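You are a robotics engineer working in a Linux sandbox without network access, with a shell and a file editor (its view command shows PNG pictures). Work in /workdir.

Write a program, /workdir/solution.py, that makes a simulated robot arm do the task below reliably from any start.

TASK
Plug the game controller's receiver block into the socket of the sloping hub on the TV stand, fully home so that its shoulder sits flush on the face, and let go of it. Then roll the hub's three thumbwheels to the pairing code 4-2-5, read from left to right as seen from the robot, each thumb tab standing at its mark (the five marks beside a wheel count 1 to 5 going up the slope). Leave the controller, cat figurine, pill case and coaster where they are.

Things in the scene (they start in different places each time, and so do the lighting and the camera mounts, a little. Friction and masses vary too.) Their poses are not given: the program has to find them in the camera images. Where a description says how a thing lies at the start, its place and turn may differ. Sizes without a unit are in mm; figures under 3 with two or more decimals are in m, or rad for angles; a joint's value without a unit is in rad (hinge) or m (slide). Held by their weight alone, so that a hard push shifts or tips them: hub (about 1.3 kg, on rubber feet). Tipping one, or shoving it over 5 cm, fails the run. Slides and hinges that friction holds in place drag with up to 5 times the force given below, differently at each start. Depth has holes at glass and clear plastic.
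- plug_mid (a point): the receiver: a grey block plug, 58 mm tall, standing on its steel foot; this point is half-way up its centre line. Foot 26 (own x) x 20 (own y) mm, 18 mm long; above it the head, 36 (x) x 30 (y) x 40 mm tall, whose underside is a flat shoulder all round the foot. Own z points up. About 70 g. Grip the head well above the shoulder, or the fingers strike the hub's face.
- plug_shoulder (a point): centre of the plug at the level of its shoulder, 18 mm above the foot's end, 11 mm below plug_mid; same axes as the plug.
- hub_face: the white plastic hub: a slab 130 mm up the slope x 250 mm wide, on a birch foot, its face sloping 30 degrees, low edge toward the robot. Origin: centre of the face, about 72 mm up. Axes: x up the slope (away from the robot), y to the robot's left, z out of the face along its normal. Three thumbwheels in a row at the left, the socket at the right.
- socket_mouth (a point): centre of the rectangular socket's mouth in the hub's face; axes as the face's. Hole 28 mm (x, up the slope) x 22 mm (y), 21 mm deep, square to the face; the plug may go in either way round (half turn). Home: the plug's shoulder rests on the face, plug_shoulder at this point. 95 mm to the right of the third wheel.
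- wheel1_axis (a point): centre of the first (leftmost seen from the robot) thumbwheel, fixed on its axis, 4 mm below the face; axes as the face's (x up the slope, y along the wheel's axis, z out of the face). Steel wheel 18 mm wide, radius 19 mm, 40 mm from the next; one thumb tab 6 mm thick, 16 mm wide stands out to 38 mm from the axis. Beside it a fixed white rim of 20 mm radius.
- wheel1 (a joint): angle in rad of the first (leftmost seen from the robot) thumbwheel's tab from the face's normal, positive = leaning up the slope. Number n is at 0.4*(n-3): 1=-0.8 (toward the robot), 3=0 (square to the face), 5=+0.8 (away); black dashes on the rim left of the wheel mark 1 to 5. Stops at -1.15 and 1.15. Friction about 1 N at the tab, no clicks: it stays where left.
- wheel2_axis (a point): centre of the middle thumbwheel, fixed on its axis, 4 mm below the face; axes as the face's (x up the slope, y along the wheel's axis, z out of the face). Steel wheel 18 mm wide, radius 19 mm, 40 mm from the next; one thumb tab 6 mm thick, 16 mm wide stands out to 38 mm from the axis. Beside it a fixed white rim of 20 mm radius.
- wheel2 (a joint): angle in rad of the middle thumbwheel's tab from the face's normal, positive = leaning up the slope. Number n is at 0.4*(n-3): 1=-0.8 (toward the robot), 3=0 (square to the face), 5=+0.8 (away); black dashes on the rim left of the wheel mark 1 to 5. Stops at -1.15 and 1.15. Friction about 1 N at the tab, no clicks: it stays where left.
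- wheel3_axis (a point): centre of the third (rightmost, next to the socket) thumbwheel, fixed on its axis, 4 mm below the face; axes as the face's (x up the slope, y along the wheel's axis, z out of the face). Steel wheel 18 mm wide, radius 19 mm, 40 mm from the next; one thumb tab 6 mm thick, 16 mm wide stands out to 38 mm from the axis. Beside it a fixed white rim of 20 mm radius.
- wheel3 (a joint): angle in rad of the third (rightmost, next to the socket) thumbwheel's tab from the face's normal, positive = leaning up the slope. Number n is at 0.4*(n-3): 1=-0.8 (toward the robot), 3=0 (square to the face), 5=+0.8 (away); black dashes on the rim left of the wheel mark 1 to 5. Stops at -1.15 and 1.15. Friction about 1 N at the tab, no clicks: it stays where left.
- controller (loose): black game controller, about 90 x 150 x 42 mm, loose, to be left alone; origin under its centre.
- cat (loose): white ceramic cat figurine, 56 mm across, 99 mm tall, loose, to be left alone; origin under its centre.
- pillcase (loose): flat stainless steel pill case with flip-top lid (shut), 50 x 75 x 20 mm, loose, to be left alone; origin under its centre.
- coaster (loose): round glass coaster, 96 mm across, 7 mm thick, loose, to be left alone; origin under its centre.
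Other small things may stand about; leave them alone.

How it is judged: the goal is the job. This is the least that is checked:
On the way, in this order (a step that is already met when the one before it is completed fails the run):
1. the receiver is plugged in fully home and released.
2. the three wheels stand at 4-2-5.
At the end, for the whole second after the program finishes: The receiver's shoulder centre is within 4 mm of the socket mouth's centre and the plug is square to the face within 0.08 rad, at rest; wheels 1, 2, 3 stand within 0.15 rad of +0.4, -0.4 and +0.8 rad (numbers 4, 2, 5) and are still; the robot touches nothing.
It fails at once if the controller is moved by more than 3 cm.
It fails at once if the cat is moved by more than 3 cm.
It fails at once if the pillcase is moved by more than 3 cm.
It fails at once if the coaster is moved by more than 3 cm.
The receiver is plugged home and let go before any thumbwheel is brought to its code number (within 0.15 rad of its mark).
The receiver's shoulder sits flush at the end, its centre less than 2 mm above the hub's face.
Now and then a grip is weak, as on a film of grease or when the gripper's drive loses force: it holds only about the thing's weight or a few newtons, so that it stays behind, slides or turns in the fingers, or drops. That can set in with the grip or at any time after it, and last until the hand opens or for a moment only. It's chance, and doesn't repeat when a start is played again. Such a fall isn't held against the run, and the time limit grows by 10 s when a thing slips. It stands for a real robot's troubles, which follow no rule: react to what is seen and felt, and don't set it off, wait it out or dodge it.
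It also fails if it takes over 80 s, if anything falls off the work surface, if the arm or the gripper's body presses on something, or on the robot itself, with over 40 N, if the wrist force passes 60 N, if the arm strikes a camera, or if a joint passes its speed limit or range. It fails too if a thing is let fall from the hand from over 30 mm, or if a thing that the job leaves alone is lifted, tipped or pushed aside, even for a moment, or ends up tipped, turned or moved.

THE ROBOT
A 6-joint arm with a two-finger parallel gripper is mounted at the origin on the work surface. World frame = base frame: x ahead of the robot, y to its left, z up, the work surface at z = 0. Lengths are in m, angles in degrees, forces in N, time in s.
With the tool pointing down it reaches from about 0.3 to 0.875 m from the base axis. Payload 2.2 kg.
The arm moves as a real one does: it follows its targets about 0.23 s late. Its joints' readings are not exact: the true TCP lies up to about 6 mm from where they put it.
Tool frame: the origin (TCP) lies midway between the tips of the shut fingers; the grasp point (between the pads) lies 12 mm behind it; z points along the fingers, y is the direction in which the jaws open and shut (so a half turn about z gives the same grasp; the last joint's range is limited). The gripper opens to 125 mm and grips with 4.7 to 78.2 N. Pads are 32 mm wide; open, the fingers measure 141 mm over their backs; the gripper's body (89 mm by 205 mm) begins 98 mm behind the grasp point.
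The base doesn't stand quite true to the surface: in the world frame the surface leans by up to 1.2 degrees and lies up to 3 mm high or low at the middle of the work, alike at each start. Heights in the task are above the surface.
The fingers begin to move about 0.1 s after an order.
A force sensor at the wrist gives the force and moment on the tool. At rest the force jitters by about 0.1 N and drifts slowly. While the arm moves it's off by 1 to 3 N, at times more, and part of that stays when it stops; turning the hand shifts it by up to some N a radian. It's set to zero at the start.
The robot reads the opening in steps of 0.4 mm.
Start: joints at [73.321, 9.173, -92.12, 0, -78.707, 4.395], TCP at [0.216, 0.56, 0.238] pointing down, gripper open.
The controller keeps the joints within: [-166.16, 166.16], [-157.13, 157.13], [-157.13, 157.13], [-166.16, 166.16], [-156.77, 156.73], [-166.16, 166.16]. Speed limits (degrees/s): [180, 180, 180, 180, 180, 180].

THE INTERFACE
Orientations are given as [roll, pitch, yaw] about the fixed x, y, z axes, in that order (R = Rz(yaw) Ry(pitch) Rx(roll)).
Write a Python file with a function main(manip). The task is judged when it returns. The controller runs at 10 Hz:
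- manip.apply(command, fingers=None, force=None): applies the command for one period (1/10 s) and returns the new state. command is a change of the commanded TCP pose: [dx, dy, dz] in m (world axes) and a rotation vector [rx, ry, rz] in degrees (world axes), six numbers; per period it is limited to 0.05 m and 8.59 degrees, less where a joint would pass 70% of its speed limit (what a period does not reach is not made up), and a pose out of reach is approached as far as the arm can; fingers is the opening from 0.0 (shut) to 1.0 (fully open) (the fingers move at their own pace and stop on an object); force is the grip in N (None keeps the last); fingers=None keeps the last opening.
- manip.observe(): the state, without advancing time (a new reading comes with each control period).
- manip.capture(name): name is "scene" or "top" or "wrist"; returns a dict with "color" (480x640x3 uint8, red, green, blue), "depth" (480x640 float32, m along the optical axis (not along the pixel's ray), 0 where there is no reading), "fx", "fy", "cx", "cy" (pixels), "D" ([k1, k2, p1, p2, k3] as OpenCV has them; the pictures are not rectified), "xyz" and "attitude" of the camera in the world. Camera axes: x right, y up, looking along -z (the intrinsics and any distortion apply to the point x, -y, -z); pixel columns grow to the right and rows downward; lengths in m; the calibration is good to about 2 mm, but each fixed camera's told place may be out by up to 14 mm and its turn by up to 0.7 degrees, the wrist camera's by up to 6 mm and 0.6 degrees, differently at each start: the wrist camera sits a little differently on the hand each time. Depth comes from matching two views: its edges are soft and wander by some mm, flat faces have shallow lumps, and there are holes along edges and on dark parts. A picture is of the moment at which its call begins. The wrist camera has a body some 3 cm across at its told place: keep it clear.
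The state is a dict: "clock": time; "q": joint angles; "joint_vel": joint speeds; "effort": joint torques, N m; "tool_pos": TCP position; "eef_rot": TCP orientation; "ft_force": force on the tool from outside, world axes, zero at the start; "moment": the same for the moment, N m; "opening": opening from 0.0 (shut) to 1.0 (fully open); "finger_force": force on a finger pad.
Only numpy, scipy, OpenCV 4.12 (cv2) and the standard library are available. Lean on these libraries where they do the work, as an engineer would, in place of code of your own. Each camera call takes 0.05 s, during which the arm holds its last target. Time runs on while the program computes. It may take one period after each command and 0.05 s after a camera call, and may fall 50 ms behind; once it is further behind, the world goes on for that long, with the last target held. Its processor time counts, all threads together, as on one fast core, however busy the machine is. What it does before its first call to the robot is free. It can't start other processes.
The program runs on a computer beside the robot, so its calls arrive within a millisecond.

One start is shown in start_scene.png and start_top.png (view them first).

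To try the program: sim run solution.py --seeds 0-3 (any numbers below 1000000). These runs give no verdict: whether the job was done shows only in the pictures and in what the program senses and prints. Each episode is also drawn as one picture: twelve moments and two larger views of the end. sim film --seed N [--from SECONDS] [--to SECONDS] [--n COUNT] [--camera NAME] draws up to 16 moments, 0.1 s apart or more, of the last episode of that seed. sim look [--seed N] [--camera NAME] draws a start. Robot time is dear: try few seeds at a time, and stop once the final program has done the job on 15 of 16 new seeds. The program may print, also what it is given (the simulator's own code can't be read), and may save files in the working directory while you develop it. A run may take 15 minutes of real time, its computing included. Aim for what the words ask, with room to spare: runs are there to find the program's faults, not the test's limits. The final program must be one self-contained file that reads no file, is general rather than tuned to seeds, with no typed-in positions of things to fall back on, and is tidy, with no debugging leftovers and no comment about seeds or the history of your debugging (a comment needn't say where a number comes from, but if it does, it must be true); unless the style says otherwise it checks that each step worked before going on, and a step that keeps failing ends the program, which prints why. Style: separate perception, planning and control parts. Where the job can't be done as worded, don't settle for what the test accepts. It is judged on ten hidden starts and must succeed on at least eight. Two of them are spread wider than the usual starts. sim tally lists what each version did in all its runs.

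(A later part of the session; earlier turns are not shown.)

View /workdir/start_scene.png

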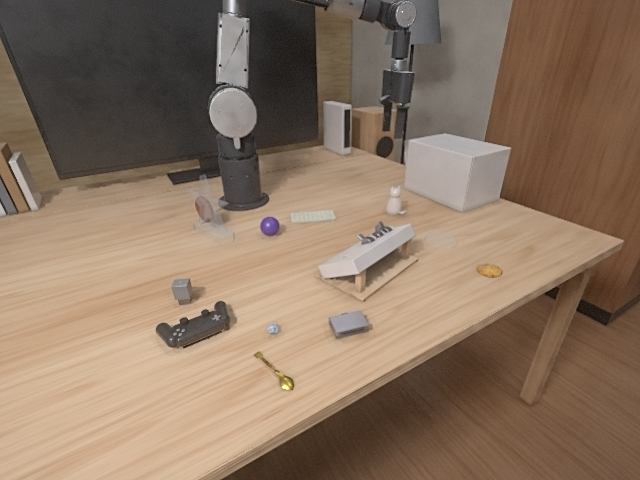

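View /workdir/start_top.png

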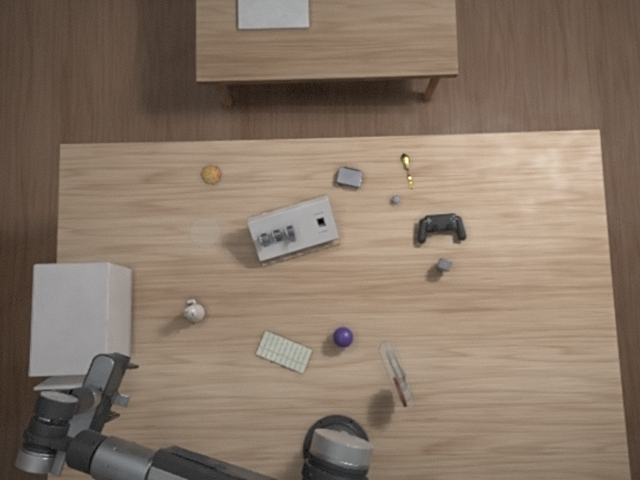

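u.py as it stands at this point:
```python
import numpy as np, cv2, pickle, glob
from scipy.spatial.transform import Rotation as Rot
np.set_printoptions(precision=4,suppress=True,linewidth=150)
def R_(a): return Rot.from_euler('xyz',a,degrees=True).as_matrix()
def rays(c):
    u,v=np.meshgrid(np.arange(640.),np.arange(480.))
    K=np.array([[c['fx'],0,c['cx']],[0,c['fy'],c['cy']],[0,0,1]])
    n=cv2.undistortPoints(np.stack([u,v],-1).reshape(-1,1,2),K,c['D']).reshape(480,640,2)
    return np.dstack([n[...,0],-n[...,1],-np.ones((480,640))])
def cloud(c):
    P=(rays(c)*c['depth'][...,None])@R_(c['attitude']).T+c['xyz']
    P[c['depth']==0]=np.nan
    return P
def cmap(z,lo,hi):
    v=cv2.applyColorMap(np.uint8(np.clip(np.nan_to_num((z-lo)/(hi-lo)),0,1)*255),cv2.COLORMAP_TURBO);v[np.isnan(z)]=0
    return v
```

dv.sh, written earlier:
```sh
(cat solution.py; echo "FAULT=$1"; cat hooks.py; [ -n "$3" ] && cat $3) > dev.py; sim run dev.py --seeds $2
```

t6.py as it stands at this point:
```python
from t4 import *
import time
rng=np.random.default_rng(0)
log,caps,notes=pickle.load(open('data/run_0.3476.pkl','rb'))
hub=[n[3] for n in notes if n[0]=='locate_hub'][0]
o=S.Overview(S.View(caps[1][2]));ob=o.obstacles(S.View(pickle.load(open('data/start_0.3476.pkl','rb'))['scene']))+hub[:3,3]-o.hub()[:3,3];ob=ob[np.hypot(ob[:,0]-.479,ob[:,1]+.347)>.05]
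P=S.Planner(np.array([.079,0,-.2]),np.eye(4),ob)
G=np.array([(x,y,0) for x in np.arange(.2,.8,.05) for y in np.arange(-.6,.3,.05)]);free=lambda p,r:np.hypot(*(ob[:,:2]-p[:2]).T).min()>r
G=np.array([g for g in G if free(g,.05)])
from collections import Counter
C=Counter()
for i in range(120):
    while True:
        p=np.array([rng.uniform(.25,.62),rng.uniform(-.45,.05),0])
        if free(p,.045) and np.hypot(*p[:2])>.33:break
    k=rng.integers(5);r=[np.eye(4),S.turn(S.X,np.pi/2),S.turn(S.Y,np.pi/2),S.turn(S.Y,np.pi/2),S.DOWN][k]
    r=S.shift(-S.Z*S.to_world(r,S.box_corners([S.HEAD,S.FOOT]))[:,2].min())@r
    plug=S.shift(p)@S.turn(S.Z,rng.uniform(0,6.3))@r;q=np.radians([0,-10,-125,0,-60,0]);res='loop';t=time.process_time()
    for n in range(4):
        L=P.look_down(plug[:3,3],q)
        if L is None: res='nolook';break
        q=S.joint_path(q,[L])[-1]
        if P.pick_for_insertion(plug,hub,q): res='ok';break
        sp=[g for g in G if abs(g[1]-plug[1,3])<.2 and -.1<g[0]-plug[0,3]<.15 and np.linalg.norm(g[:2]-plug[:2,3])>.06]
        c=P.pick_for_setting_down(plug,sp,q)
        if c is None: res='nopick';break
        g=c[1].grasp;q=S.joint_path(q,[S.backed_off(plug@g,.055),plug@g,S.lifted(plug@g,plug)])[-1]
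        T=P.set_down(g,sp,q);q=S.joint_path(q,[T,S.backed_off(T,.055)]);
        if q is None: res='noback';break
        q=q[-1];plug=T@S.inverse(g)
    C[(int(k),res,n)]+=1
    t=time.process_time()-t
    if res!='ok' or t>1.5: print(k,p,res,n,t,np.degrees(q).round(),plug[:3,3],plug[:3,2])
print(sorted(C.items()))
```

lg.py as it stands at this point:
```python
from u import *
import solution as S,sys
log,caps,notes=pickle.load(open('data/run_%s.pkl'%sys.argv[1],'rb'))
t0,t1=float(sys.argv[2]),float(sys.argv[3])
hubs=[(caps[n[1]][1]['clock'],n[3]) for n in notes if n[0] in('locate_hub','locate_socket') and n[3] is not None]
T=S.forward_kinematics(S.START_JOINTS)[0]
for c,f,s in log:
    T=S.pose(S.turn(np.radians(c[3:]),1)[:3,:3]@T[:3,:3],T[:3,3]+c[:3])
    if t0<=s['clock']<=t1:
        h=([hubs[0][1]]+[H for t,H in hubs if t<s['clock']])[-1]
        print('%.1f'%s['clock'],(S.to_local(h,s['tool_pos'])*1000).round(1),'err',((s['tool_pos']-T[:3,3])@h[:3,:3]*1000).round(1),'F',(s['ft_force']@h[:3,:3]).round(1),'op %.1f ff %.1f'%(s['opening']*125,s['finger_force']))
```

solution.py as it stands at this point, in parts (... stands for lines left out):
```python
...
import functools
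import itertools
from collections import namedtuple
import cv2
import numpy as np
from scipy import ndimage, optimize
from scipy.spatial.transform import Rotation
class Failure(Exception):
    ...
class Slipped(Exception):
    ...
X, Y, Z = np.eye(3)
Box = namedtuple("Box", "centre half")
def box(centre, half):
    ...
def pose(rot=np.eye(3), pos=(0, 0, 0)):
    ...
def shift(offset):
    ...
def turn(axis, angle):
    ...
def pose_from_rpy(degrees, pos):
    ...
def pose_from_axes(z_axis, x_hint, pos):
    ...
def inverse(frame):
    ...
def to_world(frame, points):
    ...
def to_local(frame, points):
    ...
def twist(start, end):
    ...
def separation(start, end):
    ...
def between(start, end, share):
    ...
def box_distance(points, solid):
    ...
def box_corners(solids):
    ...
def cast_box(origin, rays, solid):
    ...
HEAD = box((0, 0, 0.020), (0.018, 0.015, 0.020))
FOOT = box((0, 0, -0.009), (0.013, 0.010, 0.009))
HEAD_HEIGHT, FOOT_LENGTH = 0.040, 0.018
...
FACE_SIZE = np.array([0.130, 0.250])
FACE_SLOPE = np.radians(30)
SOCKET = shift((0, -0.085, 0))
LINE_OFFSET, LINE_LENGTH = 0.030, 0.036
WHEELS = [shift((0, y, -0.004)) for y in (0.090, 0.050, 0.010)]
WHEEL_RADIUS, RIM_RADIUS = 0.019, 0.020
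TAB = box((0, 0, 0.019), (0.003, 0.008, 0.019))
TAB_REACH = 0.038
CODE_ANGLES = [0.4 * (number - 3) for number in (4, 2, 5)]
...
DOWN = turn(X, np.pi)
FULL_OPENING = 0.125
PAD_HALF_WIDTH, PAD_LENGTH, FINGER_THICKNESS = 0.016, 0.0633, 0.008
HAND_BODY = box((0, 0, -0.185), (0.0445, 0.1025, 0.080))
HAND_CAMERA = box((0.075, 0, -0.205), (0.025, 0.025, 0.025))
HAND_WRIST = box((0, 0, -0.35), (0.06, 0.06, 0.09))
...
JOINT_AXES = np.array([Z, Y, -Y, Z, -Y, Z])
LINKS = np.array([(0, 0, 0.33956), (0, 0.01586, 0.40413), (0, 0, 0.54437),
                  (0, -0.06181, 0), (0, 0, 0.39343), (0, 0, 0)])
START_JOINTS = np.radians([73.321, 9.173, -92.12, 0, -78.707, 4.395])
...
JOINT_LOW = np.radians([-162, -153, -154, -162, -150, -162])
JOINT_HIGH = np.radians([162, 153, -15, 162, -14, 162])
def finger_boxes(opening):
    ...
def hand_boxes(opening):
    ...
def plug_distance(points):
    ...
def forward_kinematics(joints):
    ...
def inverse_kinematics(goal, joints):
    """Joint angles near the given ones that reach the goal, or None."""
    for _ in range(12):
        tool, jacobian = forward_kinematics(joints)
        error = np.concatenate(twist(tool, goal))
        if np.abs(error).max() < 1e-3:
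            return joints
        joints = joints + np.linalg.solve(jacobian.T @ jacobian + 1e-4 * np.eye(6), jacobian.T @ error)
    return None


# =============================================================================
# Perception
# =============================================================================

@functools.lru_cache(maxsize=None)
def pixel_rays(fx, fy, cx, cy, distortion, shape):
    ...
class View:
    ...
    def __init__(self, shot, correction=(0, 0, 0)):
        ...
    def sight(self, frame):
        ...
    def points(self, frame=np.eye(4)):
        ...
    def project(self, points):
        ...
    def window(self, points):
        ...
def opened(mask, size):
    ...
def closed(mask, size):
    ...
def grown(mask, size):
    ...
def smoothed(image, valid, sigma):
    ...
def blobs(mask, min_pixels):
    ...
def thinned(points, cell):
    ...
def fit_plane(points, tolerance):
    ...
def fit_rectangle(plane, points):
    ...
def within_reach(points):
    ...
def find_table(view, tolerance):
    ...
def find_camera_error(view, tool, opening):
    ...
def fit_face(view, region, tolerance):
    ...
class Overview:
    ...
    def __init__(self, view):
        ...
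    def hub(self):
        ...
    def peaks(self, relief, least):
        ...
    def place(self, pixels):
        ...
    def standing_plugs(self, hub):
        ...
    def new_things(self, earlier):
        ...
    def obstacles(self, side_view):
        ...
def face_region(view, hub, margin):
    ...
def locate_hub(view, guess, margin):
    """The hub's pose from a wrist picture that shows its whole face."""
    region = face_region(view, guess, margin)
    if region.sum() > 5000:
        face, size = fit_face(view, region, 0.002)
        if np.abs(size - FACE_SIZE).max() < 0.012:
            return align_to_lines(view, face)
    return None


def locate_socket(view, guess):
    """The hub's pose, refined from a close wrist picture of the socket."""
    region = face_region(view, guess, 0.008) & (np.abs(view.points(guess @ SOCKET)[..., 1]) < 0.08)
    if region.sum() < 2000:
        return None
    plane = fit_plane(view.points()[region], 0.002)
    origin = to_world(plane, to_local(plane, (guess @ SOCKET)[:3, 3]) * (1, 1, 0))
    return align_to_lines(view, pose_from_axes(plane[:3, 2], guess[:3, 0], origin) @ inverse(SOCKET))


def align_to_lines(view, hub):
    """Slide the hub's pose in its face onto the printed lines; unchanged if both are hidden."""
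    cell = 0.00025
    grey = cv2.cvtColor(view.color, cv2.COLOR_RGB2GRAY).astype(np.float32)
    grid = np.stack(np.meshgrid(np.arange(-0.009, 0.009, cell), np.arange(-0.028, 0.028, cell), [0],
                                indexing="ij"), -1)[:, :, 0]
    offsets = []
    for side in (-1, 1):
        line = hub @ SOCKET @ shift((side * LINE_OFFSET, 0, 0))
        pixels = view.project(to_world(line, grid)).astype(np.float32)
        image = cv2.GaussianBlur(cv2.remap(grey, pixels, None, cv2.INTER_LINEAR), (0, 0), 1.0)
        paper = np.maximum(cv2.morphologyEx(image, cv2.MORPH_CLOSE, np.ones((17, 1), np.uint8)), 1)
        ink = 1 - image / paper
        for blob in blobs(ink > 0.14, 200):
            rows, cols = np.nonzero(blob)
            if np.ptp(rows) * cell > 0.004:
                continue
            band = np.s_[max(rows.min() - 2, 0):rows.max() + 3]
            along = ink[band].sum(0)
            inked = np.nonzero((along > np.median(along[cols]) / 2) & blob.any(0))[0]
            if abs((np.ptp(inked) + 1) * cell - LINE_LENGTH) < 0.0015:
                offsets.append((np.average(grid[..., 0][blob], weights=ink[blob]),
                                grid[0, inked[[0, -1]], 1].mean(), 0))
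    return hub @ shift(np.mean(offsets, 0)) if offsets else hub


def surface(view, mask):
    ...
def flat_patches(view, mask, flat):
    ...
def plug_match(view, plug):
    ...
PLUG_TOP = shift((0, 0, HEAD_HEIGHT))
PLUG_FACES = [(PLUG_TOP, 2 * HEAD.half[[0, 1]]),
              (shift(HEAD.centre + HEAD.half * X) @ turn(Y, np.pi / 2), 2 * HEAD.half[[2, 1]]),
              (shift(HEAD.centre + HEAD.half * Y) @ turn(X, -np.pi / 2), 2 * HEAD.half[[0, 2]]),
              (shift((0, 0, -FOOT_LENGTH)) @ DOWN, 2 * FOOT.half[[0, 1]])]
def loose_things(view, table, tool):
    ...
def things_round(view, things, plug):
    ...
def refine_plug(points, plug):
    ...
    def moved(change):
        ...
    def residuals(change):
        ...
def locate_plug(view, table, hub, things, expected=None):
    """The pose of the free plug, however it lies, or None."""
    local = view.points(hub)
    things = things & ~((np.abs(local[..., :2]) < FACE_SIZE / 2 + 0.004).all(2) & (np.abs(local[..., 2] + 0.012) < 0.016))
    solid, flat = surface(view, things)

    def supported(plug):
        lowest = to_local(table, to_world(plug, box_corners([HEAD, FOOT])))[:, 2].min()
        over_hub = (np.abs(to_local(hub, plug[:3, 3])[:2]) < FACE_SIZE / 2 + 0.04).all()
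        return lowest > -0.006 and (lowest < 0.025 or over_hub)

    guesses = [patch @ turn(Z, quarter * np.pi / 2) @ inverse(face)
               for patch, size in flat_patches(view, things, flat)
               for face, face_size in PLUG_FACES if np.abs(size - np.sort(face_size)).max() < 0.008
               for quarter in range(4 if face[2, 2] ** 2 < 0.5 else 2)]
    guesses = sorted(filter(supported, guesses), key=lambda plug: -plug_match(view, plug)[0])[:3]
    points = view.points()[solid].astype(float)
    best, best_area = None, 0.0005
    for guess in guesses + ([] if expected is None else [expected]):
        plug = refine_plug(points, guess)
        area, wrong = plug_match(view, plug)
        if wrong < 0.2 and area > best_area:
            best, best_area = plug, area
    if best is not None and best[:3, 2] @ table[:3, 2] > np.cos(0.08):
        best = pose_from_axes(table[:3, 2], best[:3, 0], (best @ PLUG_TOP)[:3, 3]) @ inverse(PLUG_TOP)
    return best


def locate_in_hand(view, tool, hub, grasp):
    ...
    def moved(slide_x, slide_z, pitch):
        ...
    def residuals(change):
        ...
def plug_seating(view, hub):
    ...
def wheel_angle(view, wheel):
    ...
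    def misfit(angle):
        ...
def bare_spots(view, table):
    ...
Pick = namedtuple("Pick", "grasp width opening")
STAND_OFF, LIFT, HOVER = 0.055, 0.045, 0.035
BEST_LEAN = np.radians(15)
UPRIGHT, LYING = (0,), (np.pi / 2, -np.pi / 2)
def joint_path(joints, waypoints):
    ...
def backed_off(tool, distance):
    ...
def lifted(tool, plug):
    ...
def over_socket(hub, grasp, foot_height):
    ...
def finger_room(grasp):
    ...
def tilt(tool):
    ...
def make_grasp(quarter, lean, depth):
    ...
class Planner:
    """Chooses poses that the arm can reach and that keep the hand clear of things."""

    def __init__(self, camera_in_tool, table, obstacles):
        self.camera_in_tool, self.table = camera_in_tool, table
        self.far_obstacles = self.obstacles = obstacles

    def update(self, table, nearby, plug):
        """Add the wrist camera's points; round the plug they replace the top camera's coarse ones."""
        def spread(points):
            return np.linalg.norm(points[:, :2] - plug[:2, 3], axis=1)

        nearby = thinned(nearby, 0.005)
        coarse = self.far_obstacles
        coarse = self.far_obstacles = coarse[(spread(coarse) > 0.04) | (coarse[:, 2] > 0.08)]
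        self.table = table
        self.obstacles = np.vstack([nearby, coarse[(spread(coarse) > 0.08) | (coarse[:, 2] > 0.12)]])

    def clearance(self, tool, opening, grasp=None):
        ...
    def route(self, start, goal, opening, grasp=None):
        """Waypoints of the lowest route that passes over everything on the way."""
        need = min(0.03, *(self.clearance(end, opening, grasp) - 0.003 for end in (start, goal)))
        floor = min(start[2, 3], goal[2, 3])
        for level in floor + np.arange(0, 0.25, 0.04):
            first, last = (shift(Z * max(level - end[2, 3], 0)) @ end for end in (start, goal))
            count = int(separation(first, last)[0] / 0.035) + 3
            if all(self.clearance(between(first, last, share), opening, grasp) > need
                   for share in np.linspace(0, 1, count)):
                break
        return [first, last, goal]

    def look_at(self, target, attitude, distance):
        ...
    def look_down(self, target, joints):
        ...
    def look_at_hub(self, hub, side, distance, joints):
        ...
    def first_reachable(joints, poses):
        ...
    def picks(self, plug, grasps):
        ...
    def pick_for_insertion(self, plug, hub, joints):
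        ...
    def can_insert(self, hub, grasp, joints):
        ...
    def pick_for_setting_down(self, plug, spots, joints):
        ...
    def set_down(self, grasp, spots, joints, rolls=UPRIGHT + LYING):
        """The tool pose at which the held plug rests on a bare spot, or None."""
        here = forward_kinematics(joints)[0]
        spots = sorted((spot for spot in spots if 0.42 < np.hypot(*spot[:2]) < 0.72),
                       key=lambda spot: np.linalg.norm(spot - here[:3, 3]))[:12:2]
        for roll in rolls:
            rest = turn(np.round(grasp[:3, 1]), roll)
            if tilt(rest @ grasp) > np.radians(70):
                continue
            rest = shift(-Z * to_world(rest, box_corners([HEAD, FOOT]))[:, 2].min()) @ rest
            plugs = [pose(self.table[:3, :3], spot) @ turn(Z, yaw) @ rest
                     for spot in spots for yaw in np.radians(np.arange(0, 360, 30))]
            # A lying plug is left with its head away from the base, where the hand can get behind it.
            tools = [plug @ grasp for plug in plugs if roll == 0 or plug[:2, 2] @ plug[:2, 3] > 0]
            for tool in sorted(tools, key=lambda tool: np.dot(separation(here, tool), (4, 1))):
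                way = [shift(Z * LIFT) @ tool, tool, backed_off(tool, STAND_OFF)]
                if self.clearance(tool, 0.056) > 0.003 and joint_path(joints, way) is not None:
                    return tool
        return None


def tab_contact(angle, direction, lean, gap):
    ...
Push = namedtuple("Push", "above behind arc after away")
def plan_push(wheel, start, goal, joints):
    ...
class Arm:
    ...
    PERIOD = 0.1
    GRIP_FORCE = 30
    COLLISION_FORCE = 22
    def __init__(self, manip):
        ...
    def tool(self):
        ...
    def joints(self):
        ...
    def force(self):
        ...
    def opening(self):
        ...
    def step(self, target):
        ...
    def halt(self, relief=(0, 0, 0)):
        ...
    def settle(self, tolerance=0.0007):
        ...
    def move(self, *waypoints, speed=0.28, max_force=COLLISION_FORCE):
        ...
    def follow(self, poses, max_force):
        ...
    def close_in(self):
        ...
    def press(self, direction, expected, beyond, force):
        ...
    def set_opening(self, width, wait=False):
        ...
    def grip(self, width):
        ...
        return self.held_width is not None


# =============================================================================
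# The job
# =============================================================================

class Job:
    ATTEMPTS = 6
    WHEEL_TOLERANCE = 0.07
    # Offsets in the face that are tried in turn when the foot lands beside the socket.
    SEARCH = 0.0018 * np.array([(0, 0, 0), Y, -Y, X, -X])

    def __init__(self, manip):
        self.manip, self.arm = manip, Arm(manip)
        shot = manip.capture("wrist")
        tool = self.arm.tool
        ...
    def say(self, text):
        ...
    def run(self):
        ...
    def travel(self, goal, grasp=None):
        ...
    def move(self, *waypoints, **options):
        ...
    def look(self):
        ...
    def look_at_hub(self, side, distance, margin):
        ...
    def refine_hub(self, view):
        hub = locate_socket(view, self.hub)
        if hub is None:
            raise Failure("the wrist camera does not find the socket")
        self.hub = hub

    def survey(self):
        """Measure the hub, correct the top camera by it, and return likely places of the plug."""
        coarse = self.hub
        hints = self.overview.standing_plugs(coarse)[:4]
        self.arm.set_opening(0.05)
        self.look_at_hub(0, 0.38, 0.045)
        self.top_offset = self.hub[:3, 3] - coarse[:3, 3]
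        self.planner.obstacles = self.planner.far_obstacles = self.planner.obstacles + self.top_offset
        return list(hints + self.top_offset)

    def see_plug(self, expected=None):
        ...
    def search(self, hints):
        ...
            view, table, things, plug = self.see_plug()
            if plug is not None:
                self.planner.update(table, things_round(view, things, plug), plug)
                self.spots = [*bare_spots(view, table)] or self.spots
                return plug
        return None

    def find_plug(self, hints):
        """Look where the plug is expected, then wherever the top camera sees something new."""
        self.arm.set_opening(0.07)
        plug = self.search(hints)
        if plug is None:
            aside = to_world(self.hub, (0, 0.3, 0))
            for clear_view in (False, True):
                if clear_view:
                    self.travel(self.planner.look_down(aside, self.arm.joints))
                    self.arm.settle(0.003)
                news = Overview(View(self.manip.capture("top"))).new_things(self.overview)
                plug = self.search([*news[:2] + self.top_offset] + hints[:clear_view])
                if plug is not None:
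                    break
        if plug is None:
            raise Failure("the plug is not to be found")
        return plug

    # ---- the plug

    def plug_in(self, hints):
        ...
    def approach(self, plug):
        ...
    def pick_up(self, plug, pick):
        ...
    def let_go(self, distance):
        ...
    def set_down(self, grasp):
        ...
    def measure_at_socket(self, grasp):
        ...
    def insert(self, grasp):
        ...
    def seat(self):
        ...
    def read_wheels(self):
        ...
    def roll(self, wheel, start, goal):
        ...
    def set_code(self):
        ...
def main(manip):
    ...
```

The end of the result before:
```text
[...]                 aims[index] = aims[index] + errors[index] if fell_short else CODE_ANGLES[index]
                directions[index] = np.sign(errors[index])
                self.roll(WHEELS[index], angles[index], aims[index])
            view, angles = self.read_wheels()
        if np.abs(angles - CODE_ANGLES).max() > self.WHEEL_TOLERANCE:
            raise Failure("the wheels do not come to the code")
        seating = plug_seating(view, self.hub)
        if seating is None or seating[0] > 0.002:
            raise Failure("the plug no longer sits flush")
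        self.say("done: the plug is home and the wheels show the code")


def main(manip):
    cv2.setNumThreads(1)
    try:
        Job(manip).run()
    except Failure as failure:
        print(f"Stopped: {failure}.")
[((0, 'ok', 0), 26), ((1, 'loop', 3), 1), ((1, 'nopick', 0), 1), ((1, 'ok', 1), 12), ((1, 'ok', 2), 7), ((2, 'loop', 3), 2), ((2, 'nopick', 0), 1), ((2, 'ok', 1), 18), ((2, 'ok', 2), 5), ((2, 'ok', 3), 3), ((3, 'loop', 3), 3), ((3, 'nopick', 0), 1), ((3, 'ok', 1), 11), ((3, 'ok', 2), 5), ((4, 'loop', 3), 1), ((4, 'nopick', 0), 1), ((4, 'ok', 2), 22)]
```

```bash
cd /workdir; grep -E '^(def|class) |^    def ' solution.py | sort | uniq -d; sed -i "s/        q=q\[-1\];plug=T@S.inverse(g)/        q=q[-1];plug=T@S.inverse(g);tr.append((round(np.degrees(S.tilt(g))),plug[:2,3].round(2).tolist(),plug[:3,2].round(1).tolist(),len(sp)))/; s/res='loop';/res='loop';tr=[];/; s/,plug\[:3,3\],plug\[:3,2\])/,tr)/" t6.py; OPENBLAS_NUM_THREADS=1 python3 t6.py
```

```text
    def __init__(self, manip):
    def residuals(change):
1 [ 0.3824 -0.1642  0.    ] loop 3 1.2118033209999997 [ -53.   28. -106.   68.  -63. -126.] [(135, [0.45, -0.2], [0.5, 0.9, 0.0], 19), (90, [0.6, -0.25], [0.5, 0.9, 0.0], 16), (90, [0.7, -0.15], [0.9, 0.5, 0.0], 19), (57, [0.65, -0.25], [0.0, 0.0, 1.0], 15)]
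1 [ 0.4073 -0.1399  0.    ] nopick 0 0.14734312999999943 [ -13.  -18. -119.    0.  -79.   -4.] []
4 [ 0.4202 -0.0711  0.    ] loop 3 1.3565136189999993 [ -53.   28. -106.   68.  -63. -126.] [(135, [0.45, -0.2], [0.5, 0.9, 0.0], 17), (90, [0.6, -0.25], [0.5, 0.9, 0.0], 16), (90, [0.7, -0.15], [0.9, 0.5, 0.0], 19), (57, [0.65, -0.25], [0.0, 0.0, 1.0], 15)]
3 [ 0.2847 -0.2543  0.    ] nopick 0 0.11236933100000002 [ -36.  -26. -125.   -0.  -81.  -15.] []
2 [ 0.4173 -0.2527  0.    ] loop 3 1.3632226400000036 [ -53.   28. -106.   68.  -63. -126.] [(90, [0.45, -0.2], [0.5, 0.9, 0.0], 22), (90, [0.6, -0.25], [0.5, 0.9, 0.0], 16), (90, [0.7, -0.15], [0.9, 0.5, 0.0], 19), (57, [0.65, -0.25], [0.0, -0.0, 1.0], 15)]
3 [ 0.4424 -0.2186  0.    ] loop 3 1.701451910000003 [ -7.  34. -79.  -0. -67. -37.] [(90, [0.55, -0.25], [0.5, 0.9, 0.0], 19), (90, [0.45, -0.2], [0.5, 0.9, 0.0], 11), (90, [0.6, -0.25], [0.5, 0.9, 0.0], 16), (90, [0.7, -0.15], [0.9, 0.5, 0.0], 19)]
4 [ 0.4465 -0.0294  0.    ] nopick 0 1.5413068010000046 [   2.  -15. -117.   -0.  -78.    4.] []
3 [ 0.3974 -0.303   0.    ] loop 3 1.2546761720000035 [ -53.   28. -106.   68.  -63. -126.] [(90, [0.45, -0.2], [0.5, 0.9, 0.0], 29), (90, [0.6, -0.25], [0.5, 0.9, 0.0], 16), (90, [0.7, -0.15], [0.9, 0.5, 0.0], 19), (57, [0.65, -0.25], [0.0, -0.0, 1.0], 15)]
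3 [ 0.3836 -0.1615  0.    ] loop 3 1.1723493699999992 [ -53.   28. -106.   68.  -63. -126.] [(110, [0.45, -0.2], [0.5, 0.9, 0.0], 19), (90, [0.6, -0.25], [0.5, 0.9, 0.0], 16), (90, [0.7, -0.15], [0.9, 0.5, 0.0], 19), (57, [0.65, -0.25], [0.0, -0.0, 1.0], 15)]
2 [ 0.4084 -0.0285  0.    ] ok 3 1.5736242210000029 [  33.  -15. -117.   -0.  -78.   20.] [(90, [0.45, 0.05], [0.5, -0.9, 0.0], 16), (90, [0.45, 0.15], [0.5, -0.9, 0.0], 17), (68, [0.4, 0.2], [-0.0, -0.0, 1.0], 21)]
2 [ 0.583  -0.2261  0.    ] loop 3 1.362035800000001 [ -7.  34. -79.  -0. -67. -37.] [(90, [0.5, -0.25], [0.5, 0.9, 0.0], 14), (90, [0.45, -0.2], [0.5, 0.9, 0.0], 15), (90, [0.6, -0.25], [0.5, 0.9, 0.0], 16), (90, [0.7, -0.15], [0.9, 0.5, 0.0], 19)]
2 [ 0.294  -0.2365  0.    ] nopick 0 0.1310542880000014 [ -32.  -27. -125.   -0.  -81.  -13.] []
[((0, 'ok', 0), 26), ((1, 'loop', 3), 1), ((1, 'nopick', 0), 1), ((1, 'ok', 1), 12), ((1, 'ok', 2), 7), ((2, 'loop', 3), 2), ((2, 'nopick', 0), 1), ((2, 'ok', 1), 18), ((2, 'ok', 2), 5), ((2, 'ok', 3), 3), ((3, 'loop', 3), 3), ((3, 'nopick', 0), 1), ((3, 'ok', 1), 11), ((3, 'ok', 2), 5), ((4, 'loop', 3), 1), ((4, 'nopick', 0), 1), ((4, 'ok', 2), 22)]
```

```bash
cd /workdir; python3 - <<'E'
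s=open('solution.py').read()
a=s.index('            # A lying plug is left');b=s.index('        return None\n\n\ndef tab_contact')
s=s[:a]+'''            for plug in sorted(plugs, key=lambda plug: np.dot(separation(here, plug @ grasp), (4, 1))):
                tool = plug @ grasp
                way = [shift(Z * LIFT) @ tool, tool, backed_off(tool, STAND_OFF)]
                if ((roll in UPRIGHT or self.room_behind(plug)) and self.clearance(tool, 0.056) > 0.003
                        and joint_path(joints, way) is not None):
                    return tool
'''+s[b:]
s=s.replace('''        return None


def tab_contact''','''        return None

    def room_behind(self, plug):
        """Whether the hand could take a lying plug from its head's end, so as to stand it up."""
        grasps = [make_grasp(quarter, np.radians(57), -0.003) for quarter in range(4)]
        return plug[:2, 2] @ plug[:2, 3] > 0 and any(self.picks(plug, grasps))


def tab_contact''')
s=s.replace("count = int(separation(first, last)[0] / 0.035) + 3","count = int(np.max(np.divide(separation(first, last), (0.035, 0.25)))) + 3")
a=s.index('        if plug is None:\n            aside');b=s.index('        if plug is None:\n            raise Failure("the plug is not to be')
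s=s[:a]+'''        if plug is None:
            plug = self.search(self.new_places())
        if plug is None:
            aside = to_world(self.hub, (0, 0.3, 0))  # Out of the top camera's way.
            self.travel(self.planner.look_down(aside, self.arm.joints))
            self.arm.settle(0.003)
            plug = self.search(self.new_places() + hints[:1])
'''+s[b:]
s=s.replace('''    def find_plug(self''','''    def new_places(self):
        return list(Overview(View(self.manip.capture("top"))).new_things(self.overview)[:2] + self.top_offset)

    def find_plug(self''')
s=s.replace('''    things = things & ~((np.abs(local[..., :2]) < FACE_SIZE / 2 + 0.004).all(2) & (np.abs(local[..., 2] + 0.012) < 0.016))
''','''    slab = (np.abs(local[..., :2]) < FACE_SIZE / 2 + 0.004).all(2) & (np.abs(local[..., 2] + 0.012) < 0.016)
    things = things & ~slab
''')
s=s.replace('''        self.planner.obstacles = self.planner.far_obstacles = self.planner.obstacles + self.top_offset
''','''        self.planner.correct(self.top_offset)
''').replace('''    def update(self, table''','''    def correct(self, offset):
        """Shift the top camera's points by that camera's error."""
        self.far_obstacles = self.obstacles = self.far_obstacles + offset

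    def update(self, table''')
s=s.replace("def __init__(self, manip):\n        self.manip, self.arm = manip, Arm","def __init__(self, manip):\n        self.manip, self.arm = manip, Arm").replace("class Job:\n","class Job:\n    \"\"\"The steps of the task, each checked before the next begins.\"\"\"\n\n")
open('solution.py','w').write(s)
E
OPENBLAS_NUM_THREADS=1 python3 t6.py; awk 'length>120{print FNR}' solution.py; sim run solution.py --seeds 100-107
```

```text
1 [ 0.4073 -0.1399  0.    ] nopick 0 0.17251866999999876 [ -13.  -18. -119.    0.  -79.   -4.] []
4 [ 0.4202 -0.0711  0.    ] nopick 0 2.2991579390000005 [  -3.  -19. -120.   -0.  -79.    1.] []
3 [ 0.2847 -0.2543  0.    ] nopick 0 0.13060334100000048 [ -36.  -26. -125.   -0.  -81.  -15.] []
4 [ 0.4465 -0.0294  0.    ] nopick 0 2.4349891100000036 [   2.  -15. -117.   -0.  -78.    4.] []
2 [ 0.294  -0.2365  0.    ] nopick 0 0.09588244999999773 [ -32.  -27. -125.   -0.  -81.  -13.] []
[((0, 'ok', 0), 26), ((1, 'nopick', 0), 1), ((1, 'ok', 1), 12), ((1, 'ok', 2), 8), ((2, 'nopick', 0), 1), ((2, 'ok', 1), 18), ((2, 'ok', 2), 10), ((3, 'nopick', 0), 1), ((3, 'ok', 1), 11), ((3, 'ok', 2), 8), ((4, 'nopick', 0), 2), ((4, 'ok', 2), 22)]
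seed 100: ran (39.0 s)
  peaks (forces smoothed over 0.04 s; joint_speed as a share of its limit): {'wrist_N': 12.54, 'joint_speed': 0.45}
  printed:
     20.1 s  plug released, its shoulder 0.2 mm over the face, 0.011 rad off square
     21.4 s  wheels at -0.32, +0.28, +0.30 rad
     37.6 s  wheels at +0.41, -0.44, +0.83 rad
     37.6 s  done: the plug is home and the wheels show the code
seed 101: ran (37.15 s, 0.05 s of it while the program computed)
  peaks (forces smoothed over 0.04 s; joint_speed as a share of its limit): {'wrist_N': 9.55, 'joint_speed': 0.29}
  printed:
     18.2 s  plug released, its shoulder 0.2 mm over the face, 0.007 rad off square
     19.6 s  wheels at -0.10, +0.29, +0.08 rad
     35.8 s  wheels at +0.37, -0.46, +0.81 rad
     35.8 s  done: the plug is home and the wheels show the code
seed 102: ran (43.08 s, 0.08 s of it while the program computed)
  peaks (forces smoothed over 0.04 s; joint_speed as a share of its limit): {'wrist_N': 15.13, 'joint_speed': 0.4}
  printed:
     16.2 s  the plug has moved in the fingers
     22.3 s  plug released, its shoulder -0.0 mm over the face, 0.006 rad off square
     23.8 s  wheels at -0.11, +0.31, -0.76 rad
     41.7 s  wheels at +0.41, -0.42, +0.83 rad
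     41.7 s  done: the plug is home and the wheels show the code
seed 103: ran (38.24 s, 0.14 s of it while the program computed)
  peaks (forces smoothed over 0.04 s; joint_speed as a share of its limit): {'wrist_N': 9.68, 'joint_speed': 0.32}
  printed:
     17.6 s  plug released, its shoulder 0.1 mm over the face, 0.009 rad off square
     19.0 s  wheels at -0.31, +0.47, -0.31 rad
     36.9 s  wheels at +0.37, -0.45, +0.80 rad
     36.9 s  done: the plug is home and the wheels show the code
seed 104: ran (41.23 s, 0.23 s of it while the program computed)
  peaks (forces smoothed over 0.04 s; joint_speed as a share of its limit): {'wrist_N': 10.2, 'joint_speed': 0.5}
  printed:
     18.6 s  plug released, its shoulder 0.0 mm over the face, 0.009 rad off square
     20.0 s  wheels at -0.37, +0.78, -0.82 rad
     39.9 s  wheels at +0.44, -0.38, +0.83 rad
     39.9 s  done: the plug is home and the wheels show the code
seed 105: ran (47.18 s, 0.08 s of it while the program computed)
  peaks (forces smoothed over 0.04 s; joint_speed as a share of its limit): {'wrist_N': 16.0, 'joint_speed': 0.47}
  printed:
     26.6 s  plug released, its shoulder -0.0 mm over the face, 0.014 rad off square
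     28.1 s  wheels at -0.38, +0.34, -0.21 rad
     45.8 s  wheels at +0.41, -0.42, +0.83 rad
     45.8 s  done: the plug is home and the wheels show the code
seed 106: ran (53.73 s, 0.28 s of it while the program computed)
  peaks (forces smoothed over 0.04 s; joint_speed as a share of its limit): {'wrist_N': 14.48, 'joint_speed': 0.46}
  printed:
      9.5 s  the plug slipped out of the fingers
     33.6 s  plug released, its shoulder 0.1 mm over the face, 0.007 rad off square
     35.0 s  wheels at -0.63, +0.17, -0.11 rad
     52.4 s  wheels at +0.41, -0.41, +0.81 rad
     52.4 s  done: the plug is home and the wheels show the code
seed 107: ran (42.22 s, 0.12 s of it while the program computed)
  peaks (forces smoothed over 0.04 s; joint_speed as a share of its limit): {'wrist_N': 13.58, 'joint_speed': 0.39}
  printed:
     19.1 s  plug released, its shoulder 0.0 mm over the face, 0.009 rad off square
     20.5 s  wheels at -0.74, +0.78, -0.60 rad
     40.9 s  wheels at +0.40, -0.40, +0.82 rad
     40.9 s  done: the plug is home and the wheels show the code
seed 100 drawn, picture: /workdir/pics/film_29_100.png
seed 101 drawn, picture: /workdir/pics/film_29_101.png
seed 102 drawn, picture: /workdir/pics/film_29_102.png
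seed 103 drawn, picture: /workdir/pics/film_29_103.png
seed 104 drawn, picture: /workdir/pics/film_29_104.png
seed 105 drawn, picture: /workdir/pics/film_29_105.png
seed 106 drawn, picture: /workdir/pics/film_29_106.png
seed 107 drawn, picture: /workdir/pics/film_29_107.png
8 run
```

```bash
cd /workdir; sim film --seed 105 --from 4 --to 26 --n 16 --camera wrist; sim film --seed 106 --from 8 --to 33 --n 16 --camera wrist; sim film --seed 102 --from 11 --to 22 --n 12 --camera wrist
```

```text
picture: /workdir/pics/part_1_105.png
picture: /workdir/pics/part_2_106.png
picture: /workdir/pics/part_3_102.png
```

View /workdir/pics/part_1_105.png

View /workdir/pics/part_2_106.png

View /workdir/pics/part_3_102.png

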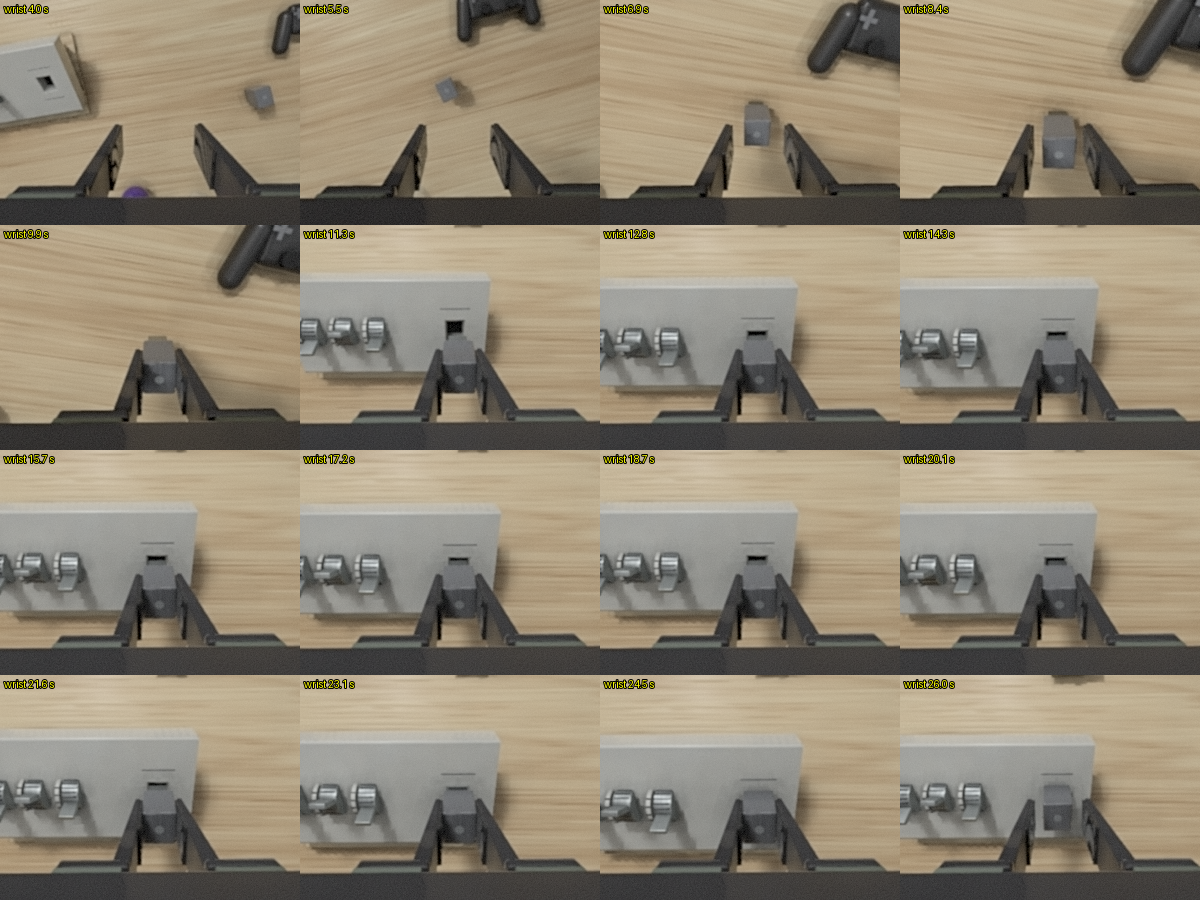

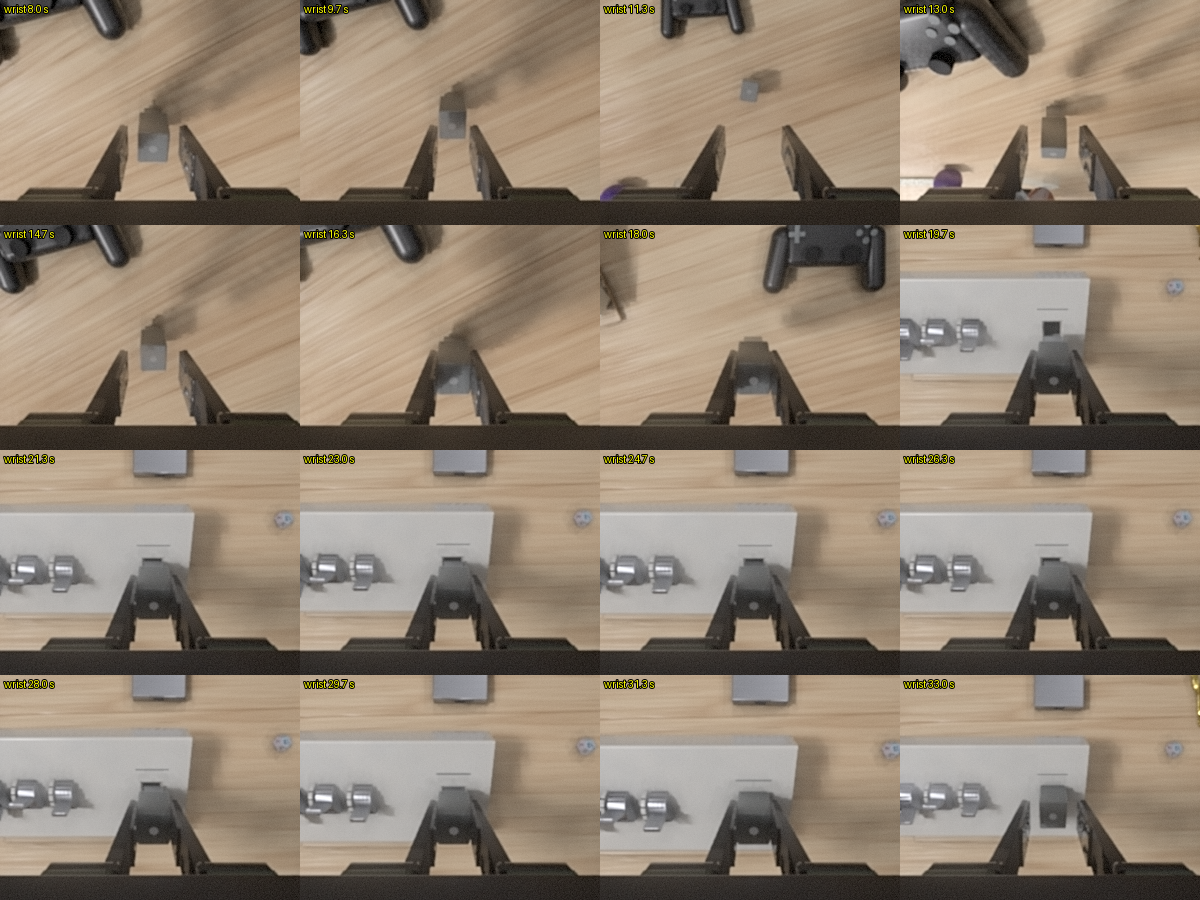

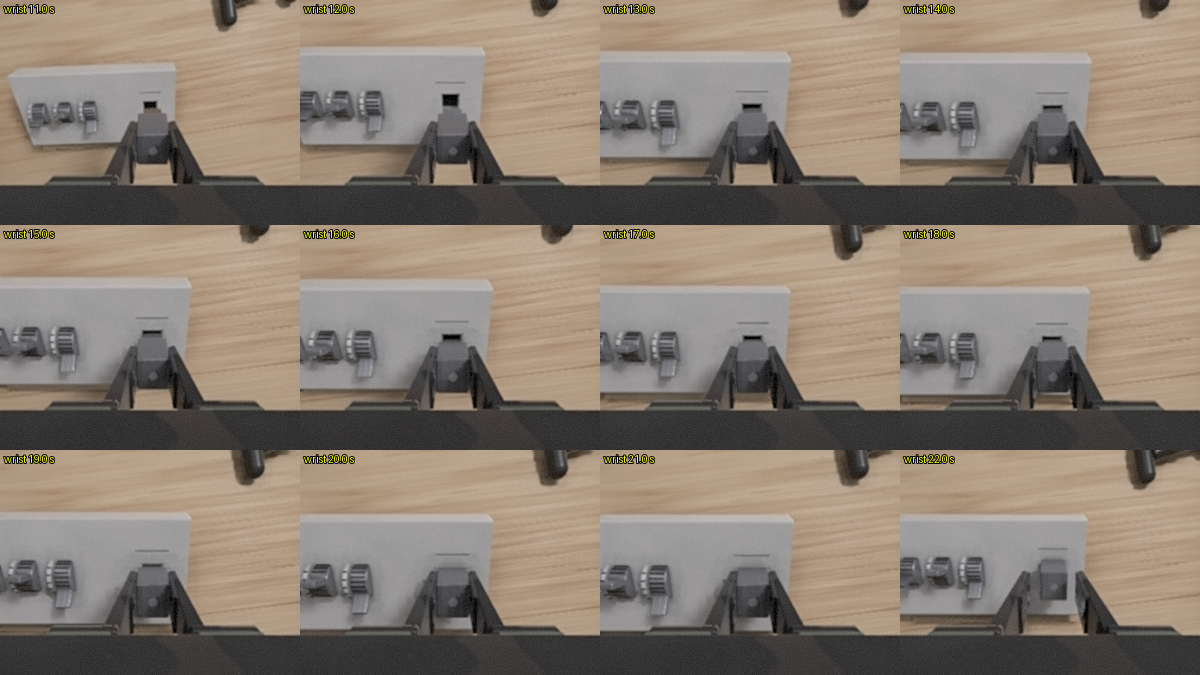

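```bash
cd /workdir; echo "STOP=17" > f2.py; bash dv.sh None 105-106 f2.py
```

```text
seed 105: ran (18.36 s, 0.21 s of it while the program computed)
  peaks (forces smoothed over 0.04 s; joint_speed as a share of its limit): {'wrist_N': 12.47, 'joint_speed': 0.29}
  printed:
           locate_hub ([591.0, 154.6, 71.3], [0.4, -30.9, 0.0])
           locate_plug ([502.8, -298.4, 10.1], [-0.4, 0.7, -166.0])
           locate_plug ([502.0, -297.5, 10.4], [-0.5, 0.7, -168.6])
           locate_in_hand ('t=12.3', ([5.2, -0.0, 15.7], [180.0, 15.2, 0.0]), 'in socket', ([1.5, -1.1, 53.0], [-0.1, -0.4, -0.0]))
           locate_in_hand ('t=13.4', ([5.3, -0.0, 15.7], [180.0, 15.5, 0.0]), 'in socket', ([0.3, -0.1, 24.4], [-0.0, -0.3, 0.0]))
           locate_in_hand ('t=17.0', ([5.4, -0.0, 15.6], [180.0, 15.8, 0.0]), 'in socket', ([0.1, -0.2, -0.0], [-0.0, -0.4, 0.0]))
    Stopped: harness stop.
    data/run_0.3339.pkl
seed 106: ran (18.44 s, 0.19 s of it while the program computed)
  peaks (forces smoothed over 0.04 s; joint_speed as a share of its limit): {'wrist_N': 11.51, 'joint_speed': 0.26}
  printed:
           locate_hub ([679.9, 63.4, 71.7], [1.0, -30.8, -2.3])
           locate_plug ([450.4, -372.0, 9.1], [-1.1, 0.1, 147.5])
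           locate_plug ([448.5, -372.0, 9.5], [-1.0, 0.2, 148.5])
           locate_in_hand ('t=12.2', ([4.9, -0.0, 15.7], [180.0, 15.0, 0.0]), 'in socket', ([-0.2, -0.9, 52.8], [-0.1, -0.1, -0.0]))
           locate_in_hand ('t=13.2', ([5.1, -0.0, 15.7], [180.0, 15.2, 0.0]), 'in socket', ([0.4, 0.2, 24.3], [-0.0, -0.2, 0.0]))
           locate_in_hand ('t=17.1', ([5.3, -0.0, 15.6], [180.0, 15.6, 0.0]), 'in socket', ([0.1, -0.1, -0.0], [-0.0, -0.4, 0.0]))
    Stopped: harness stop.
    data/run_0.3296.pkl
seed 105 drawn, picture: /workdir/pics/film_31_105.png
seed 106 drawn, picture: /workdir/pics/film_31_106.png
2 run
```

```bash
cd /workdir; cat > t8.py <<'E'
from u import *
import solution as S,sys,inspect
src=inspect.getsource(S.align_to_lines).replace("            if abs((np.ptp","            LOG.append((side,round((np.ptp(inked)+1)*cell*1e3,1),round(float(np.median(ink[band].max(0)[cols])),2),round(float(np.average(grid[..., 0][blob], weights=ink[blob]))*1e3,1)))\n            if abs((np.ptp").replace("        ink = 1 - image / paper\n","        ink = 1 - image / paper\n        IM.append(image)\n")
S.LOG=[];S.IM=[];exec(src,S.__dict__);rows=[]
for f in sys.argv[1:]:
    log,caps,notes=pickle.load(open('data/run_%s.pkl'%f,'rb'))
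    tool=lambda s:S.pose_from_rpy(s['eef_rot'],s['tool_pos'])
    e=S.find_camera_error(S.View(caps[0][2]),tool(caps[0][1]),.125);S.IM.clear()
    for n in [n for n in notes if n[0] in('locate_hub','locate_socket')][:4]:
        _,s,c=caps[n[1]];v=S.View(c,-tool(s)[:3,:3]@e);S.LOG.clear();S.align_to_lines(v,n[3]);print(f,n[0],round(s['clock'],1),[tuple(map(float,l)) for l in S.LOG])
    rows.append(np.hstack(S.IM))
cv2.imwrite('m.png',np.uint8(np.vstack(rows)))
E
python3 t8.py 0.3339 0.3296 0.3150 B 0.3227 0.3382 0.3476 0.3200 0.3503
```

View /workdir/m.png

```text
0.3339 locate_hub 2.8 [(-1.0, 35.2, 0.2, 0.1), (1.0, 35.2, 0.23, -0.0)]
0.3339 locate_socket 12.4 [(1.0, 35.8, 0.3, 0.0)]
0.3339 locate_socket 13.4 [(1.0, 35.8, 0.32, 0.0)]
0.3339 locate_socket 17.1 [(1.0, 36.0, 0.33, 0.0)]
0.3296 locate_hub 3.1 [(-1.0, 35.5, 0.23, 0.0), (1.0, 35.5, 0.23, 0.0)]
0.3296 locate_socket 12.2 [(1.0, 35.8, 0.25, 0.0)]
0.3296 locate_socket 13.3 [(1.0, 35.8, 0.28, 0.0)]
0.3296 locate_socket 17.1 [(1.0, 36.0, 0.3, 0.0)]
0.3150 locate_hub 3.1 [(-1.0, 35.5, 0.23, 0.0), (1.0, 35.5, 0.26, 0.0)]
0.3150 locate_socket 20.7 [(1.0, 36.0, 0.33, 0.0)]
0.3150 locate_socket 21.7 [(1.0, 35.8, 0.38, 0.0)]
0.3150 locate_socket 23.3 [(1.0, 35.8, 0.39, 0.0)]
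B locate_hub 3.0 [(-1.0, 35.0, 0.19, -0.0), (1.0, 35.0, 0.2, 0.0)]
B locate_socket 33.5 [(1.0, 36.0, 0.28, -0.0)]
B locate_socket 34.6 [(1.0, 35.8, 0.32, 0.0)]
B locate_socket 38.1 [(1.0, 35.8, 0.35, 0.0)]
0.3227 locate_hub 2.8 [(-1.0, 35.2, 0.2, 0.0), (1.0, 30.2, 0.2, 0.2)]
0.3227 locate_socket 11.4 [(1.0, 35.8, 0.29, -0.0)]
0.3227 locate_socket 12.4 [(1.0, 35.8, 0.32, -0.0)]
0.3227 locate_socket 16.7 [(1.0, 36.0, 0.35, 0.0)]
0.3382 locate_hub 2.9 [(-1.0, 35.5, 0.21, -0.0), (1.0, 35.8, 0.23, 0.1)]
0.3382 locate_socket 11.5 [(1.0, 35.8, 0.33, 0.0)]
0.3382 locate_socket 12.6 [(1.0, 36.0, 0.33, -0.0)]
0.3382 locate_socket 16.0 [(1.0, 36.0, 0.34, 0.0)]
0.3476 locate_hub 3.1 [(-1.0, 35.2, 0.2, -0.1), (1.0, 35.5, 0.24, 0.1)]
0.3476 locate_socket 12.6 [(1.0, 35.8, 0.33, 0.0)]
0.3476 locate_socket 13.6 [(1.0, 35.8, 0.35, 0.0)]
0.3476 locate_socket 16.6 [(1.0, 36.0, 0.39, 0.0)]
0.3200 locate_hub 2.8 [(-1.0, 18.0, 0.18, -0.2), (-1.0, 11.0, 0.18, 0.1), (1.0, 34.8, 0.21, 0.0)]
0.3200 locate_socket 13.6 [(1.0, 35.8, 0.27, 0.0)]
0.3200 locate_socket 14.6 [(1.0, 35.8, 0.28, -0.0)]
0.3200 locate_socket 18.3 [(1.0, 36.0, 0.3, 0.0)]
0.3503 locate_hub 3.0 [(-1.0, 35.0, 0.23, -0.0), (1.0, 35.5, 0.22, 0.0)]
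0.3503 locate_socket 12.1 [(1.0, 35.8, 0.3, -0.0)]
0.3503 locate_socket 13.1 [(1.0, 35.8, 0.32, 0.0)]
0.3503 locate_socket 16.6 [(1.0, 36.0, 0.32, 0.0)]
```

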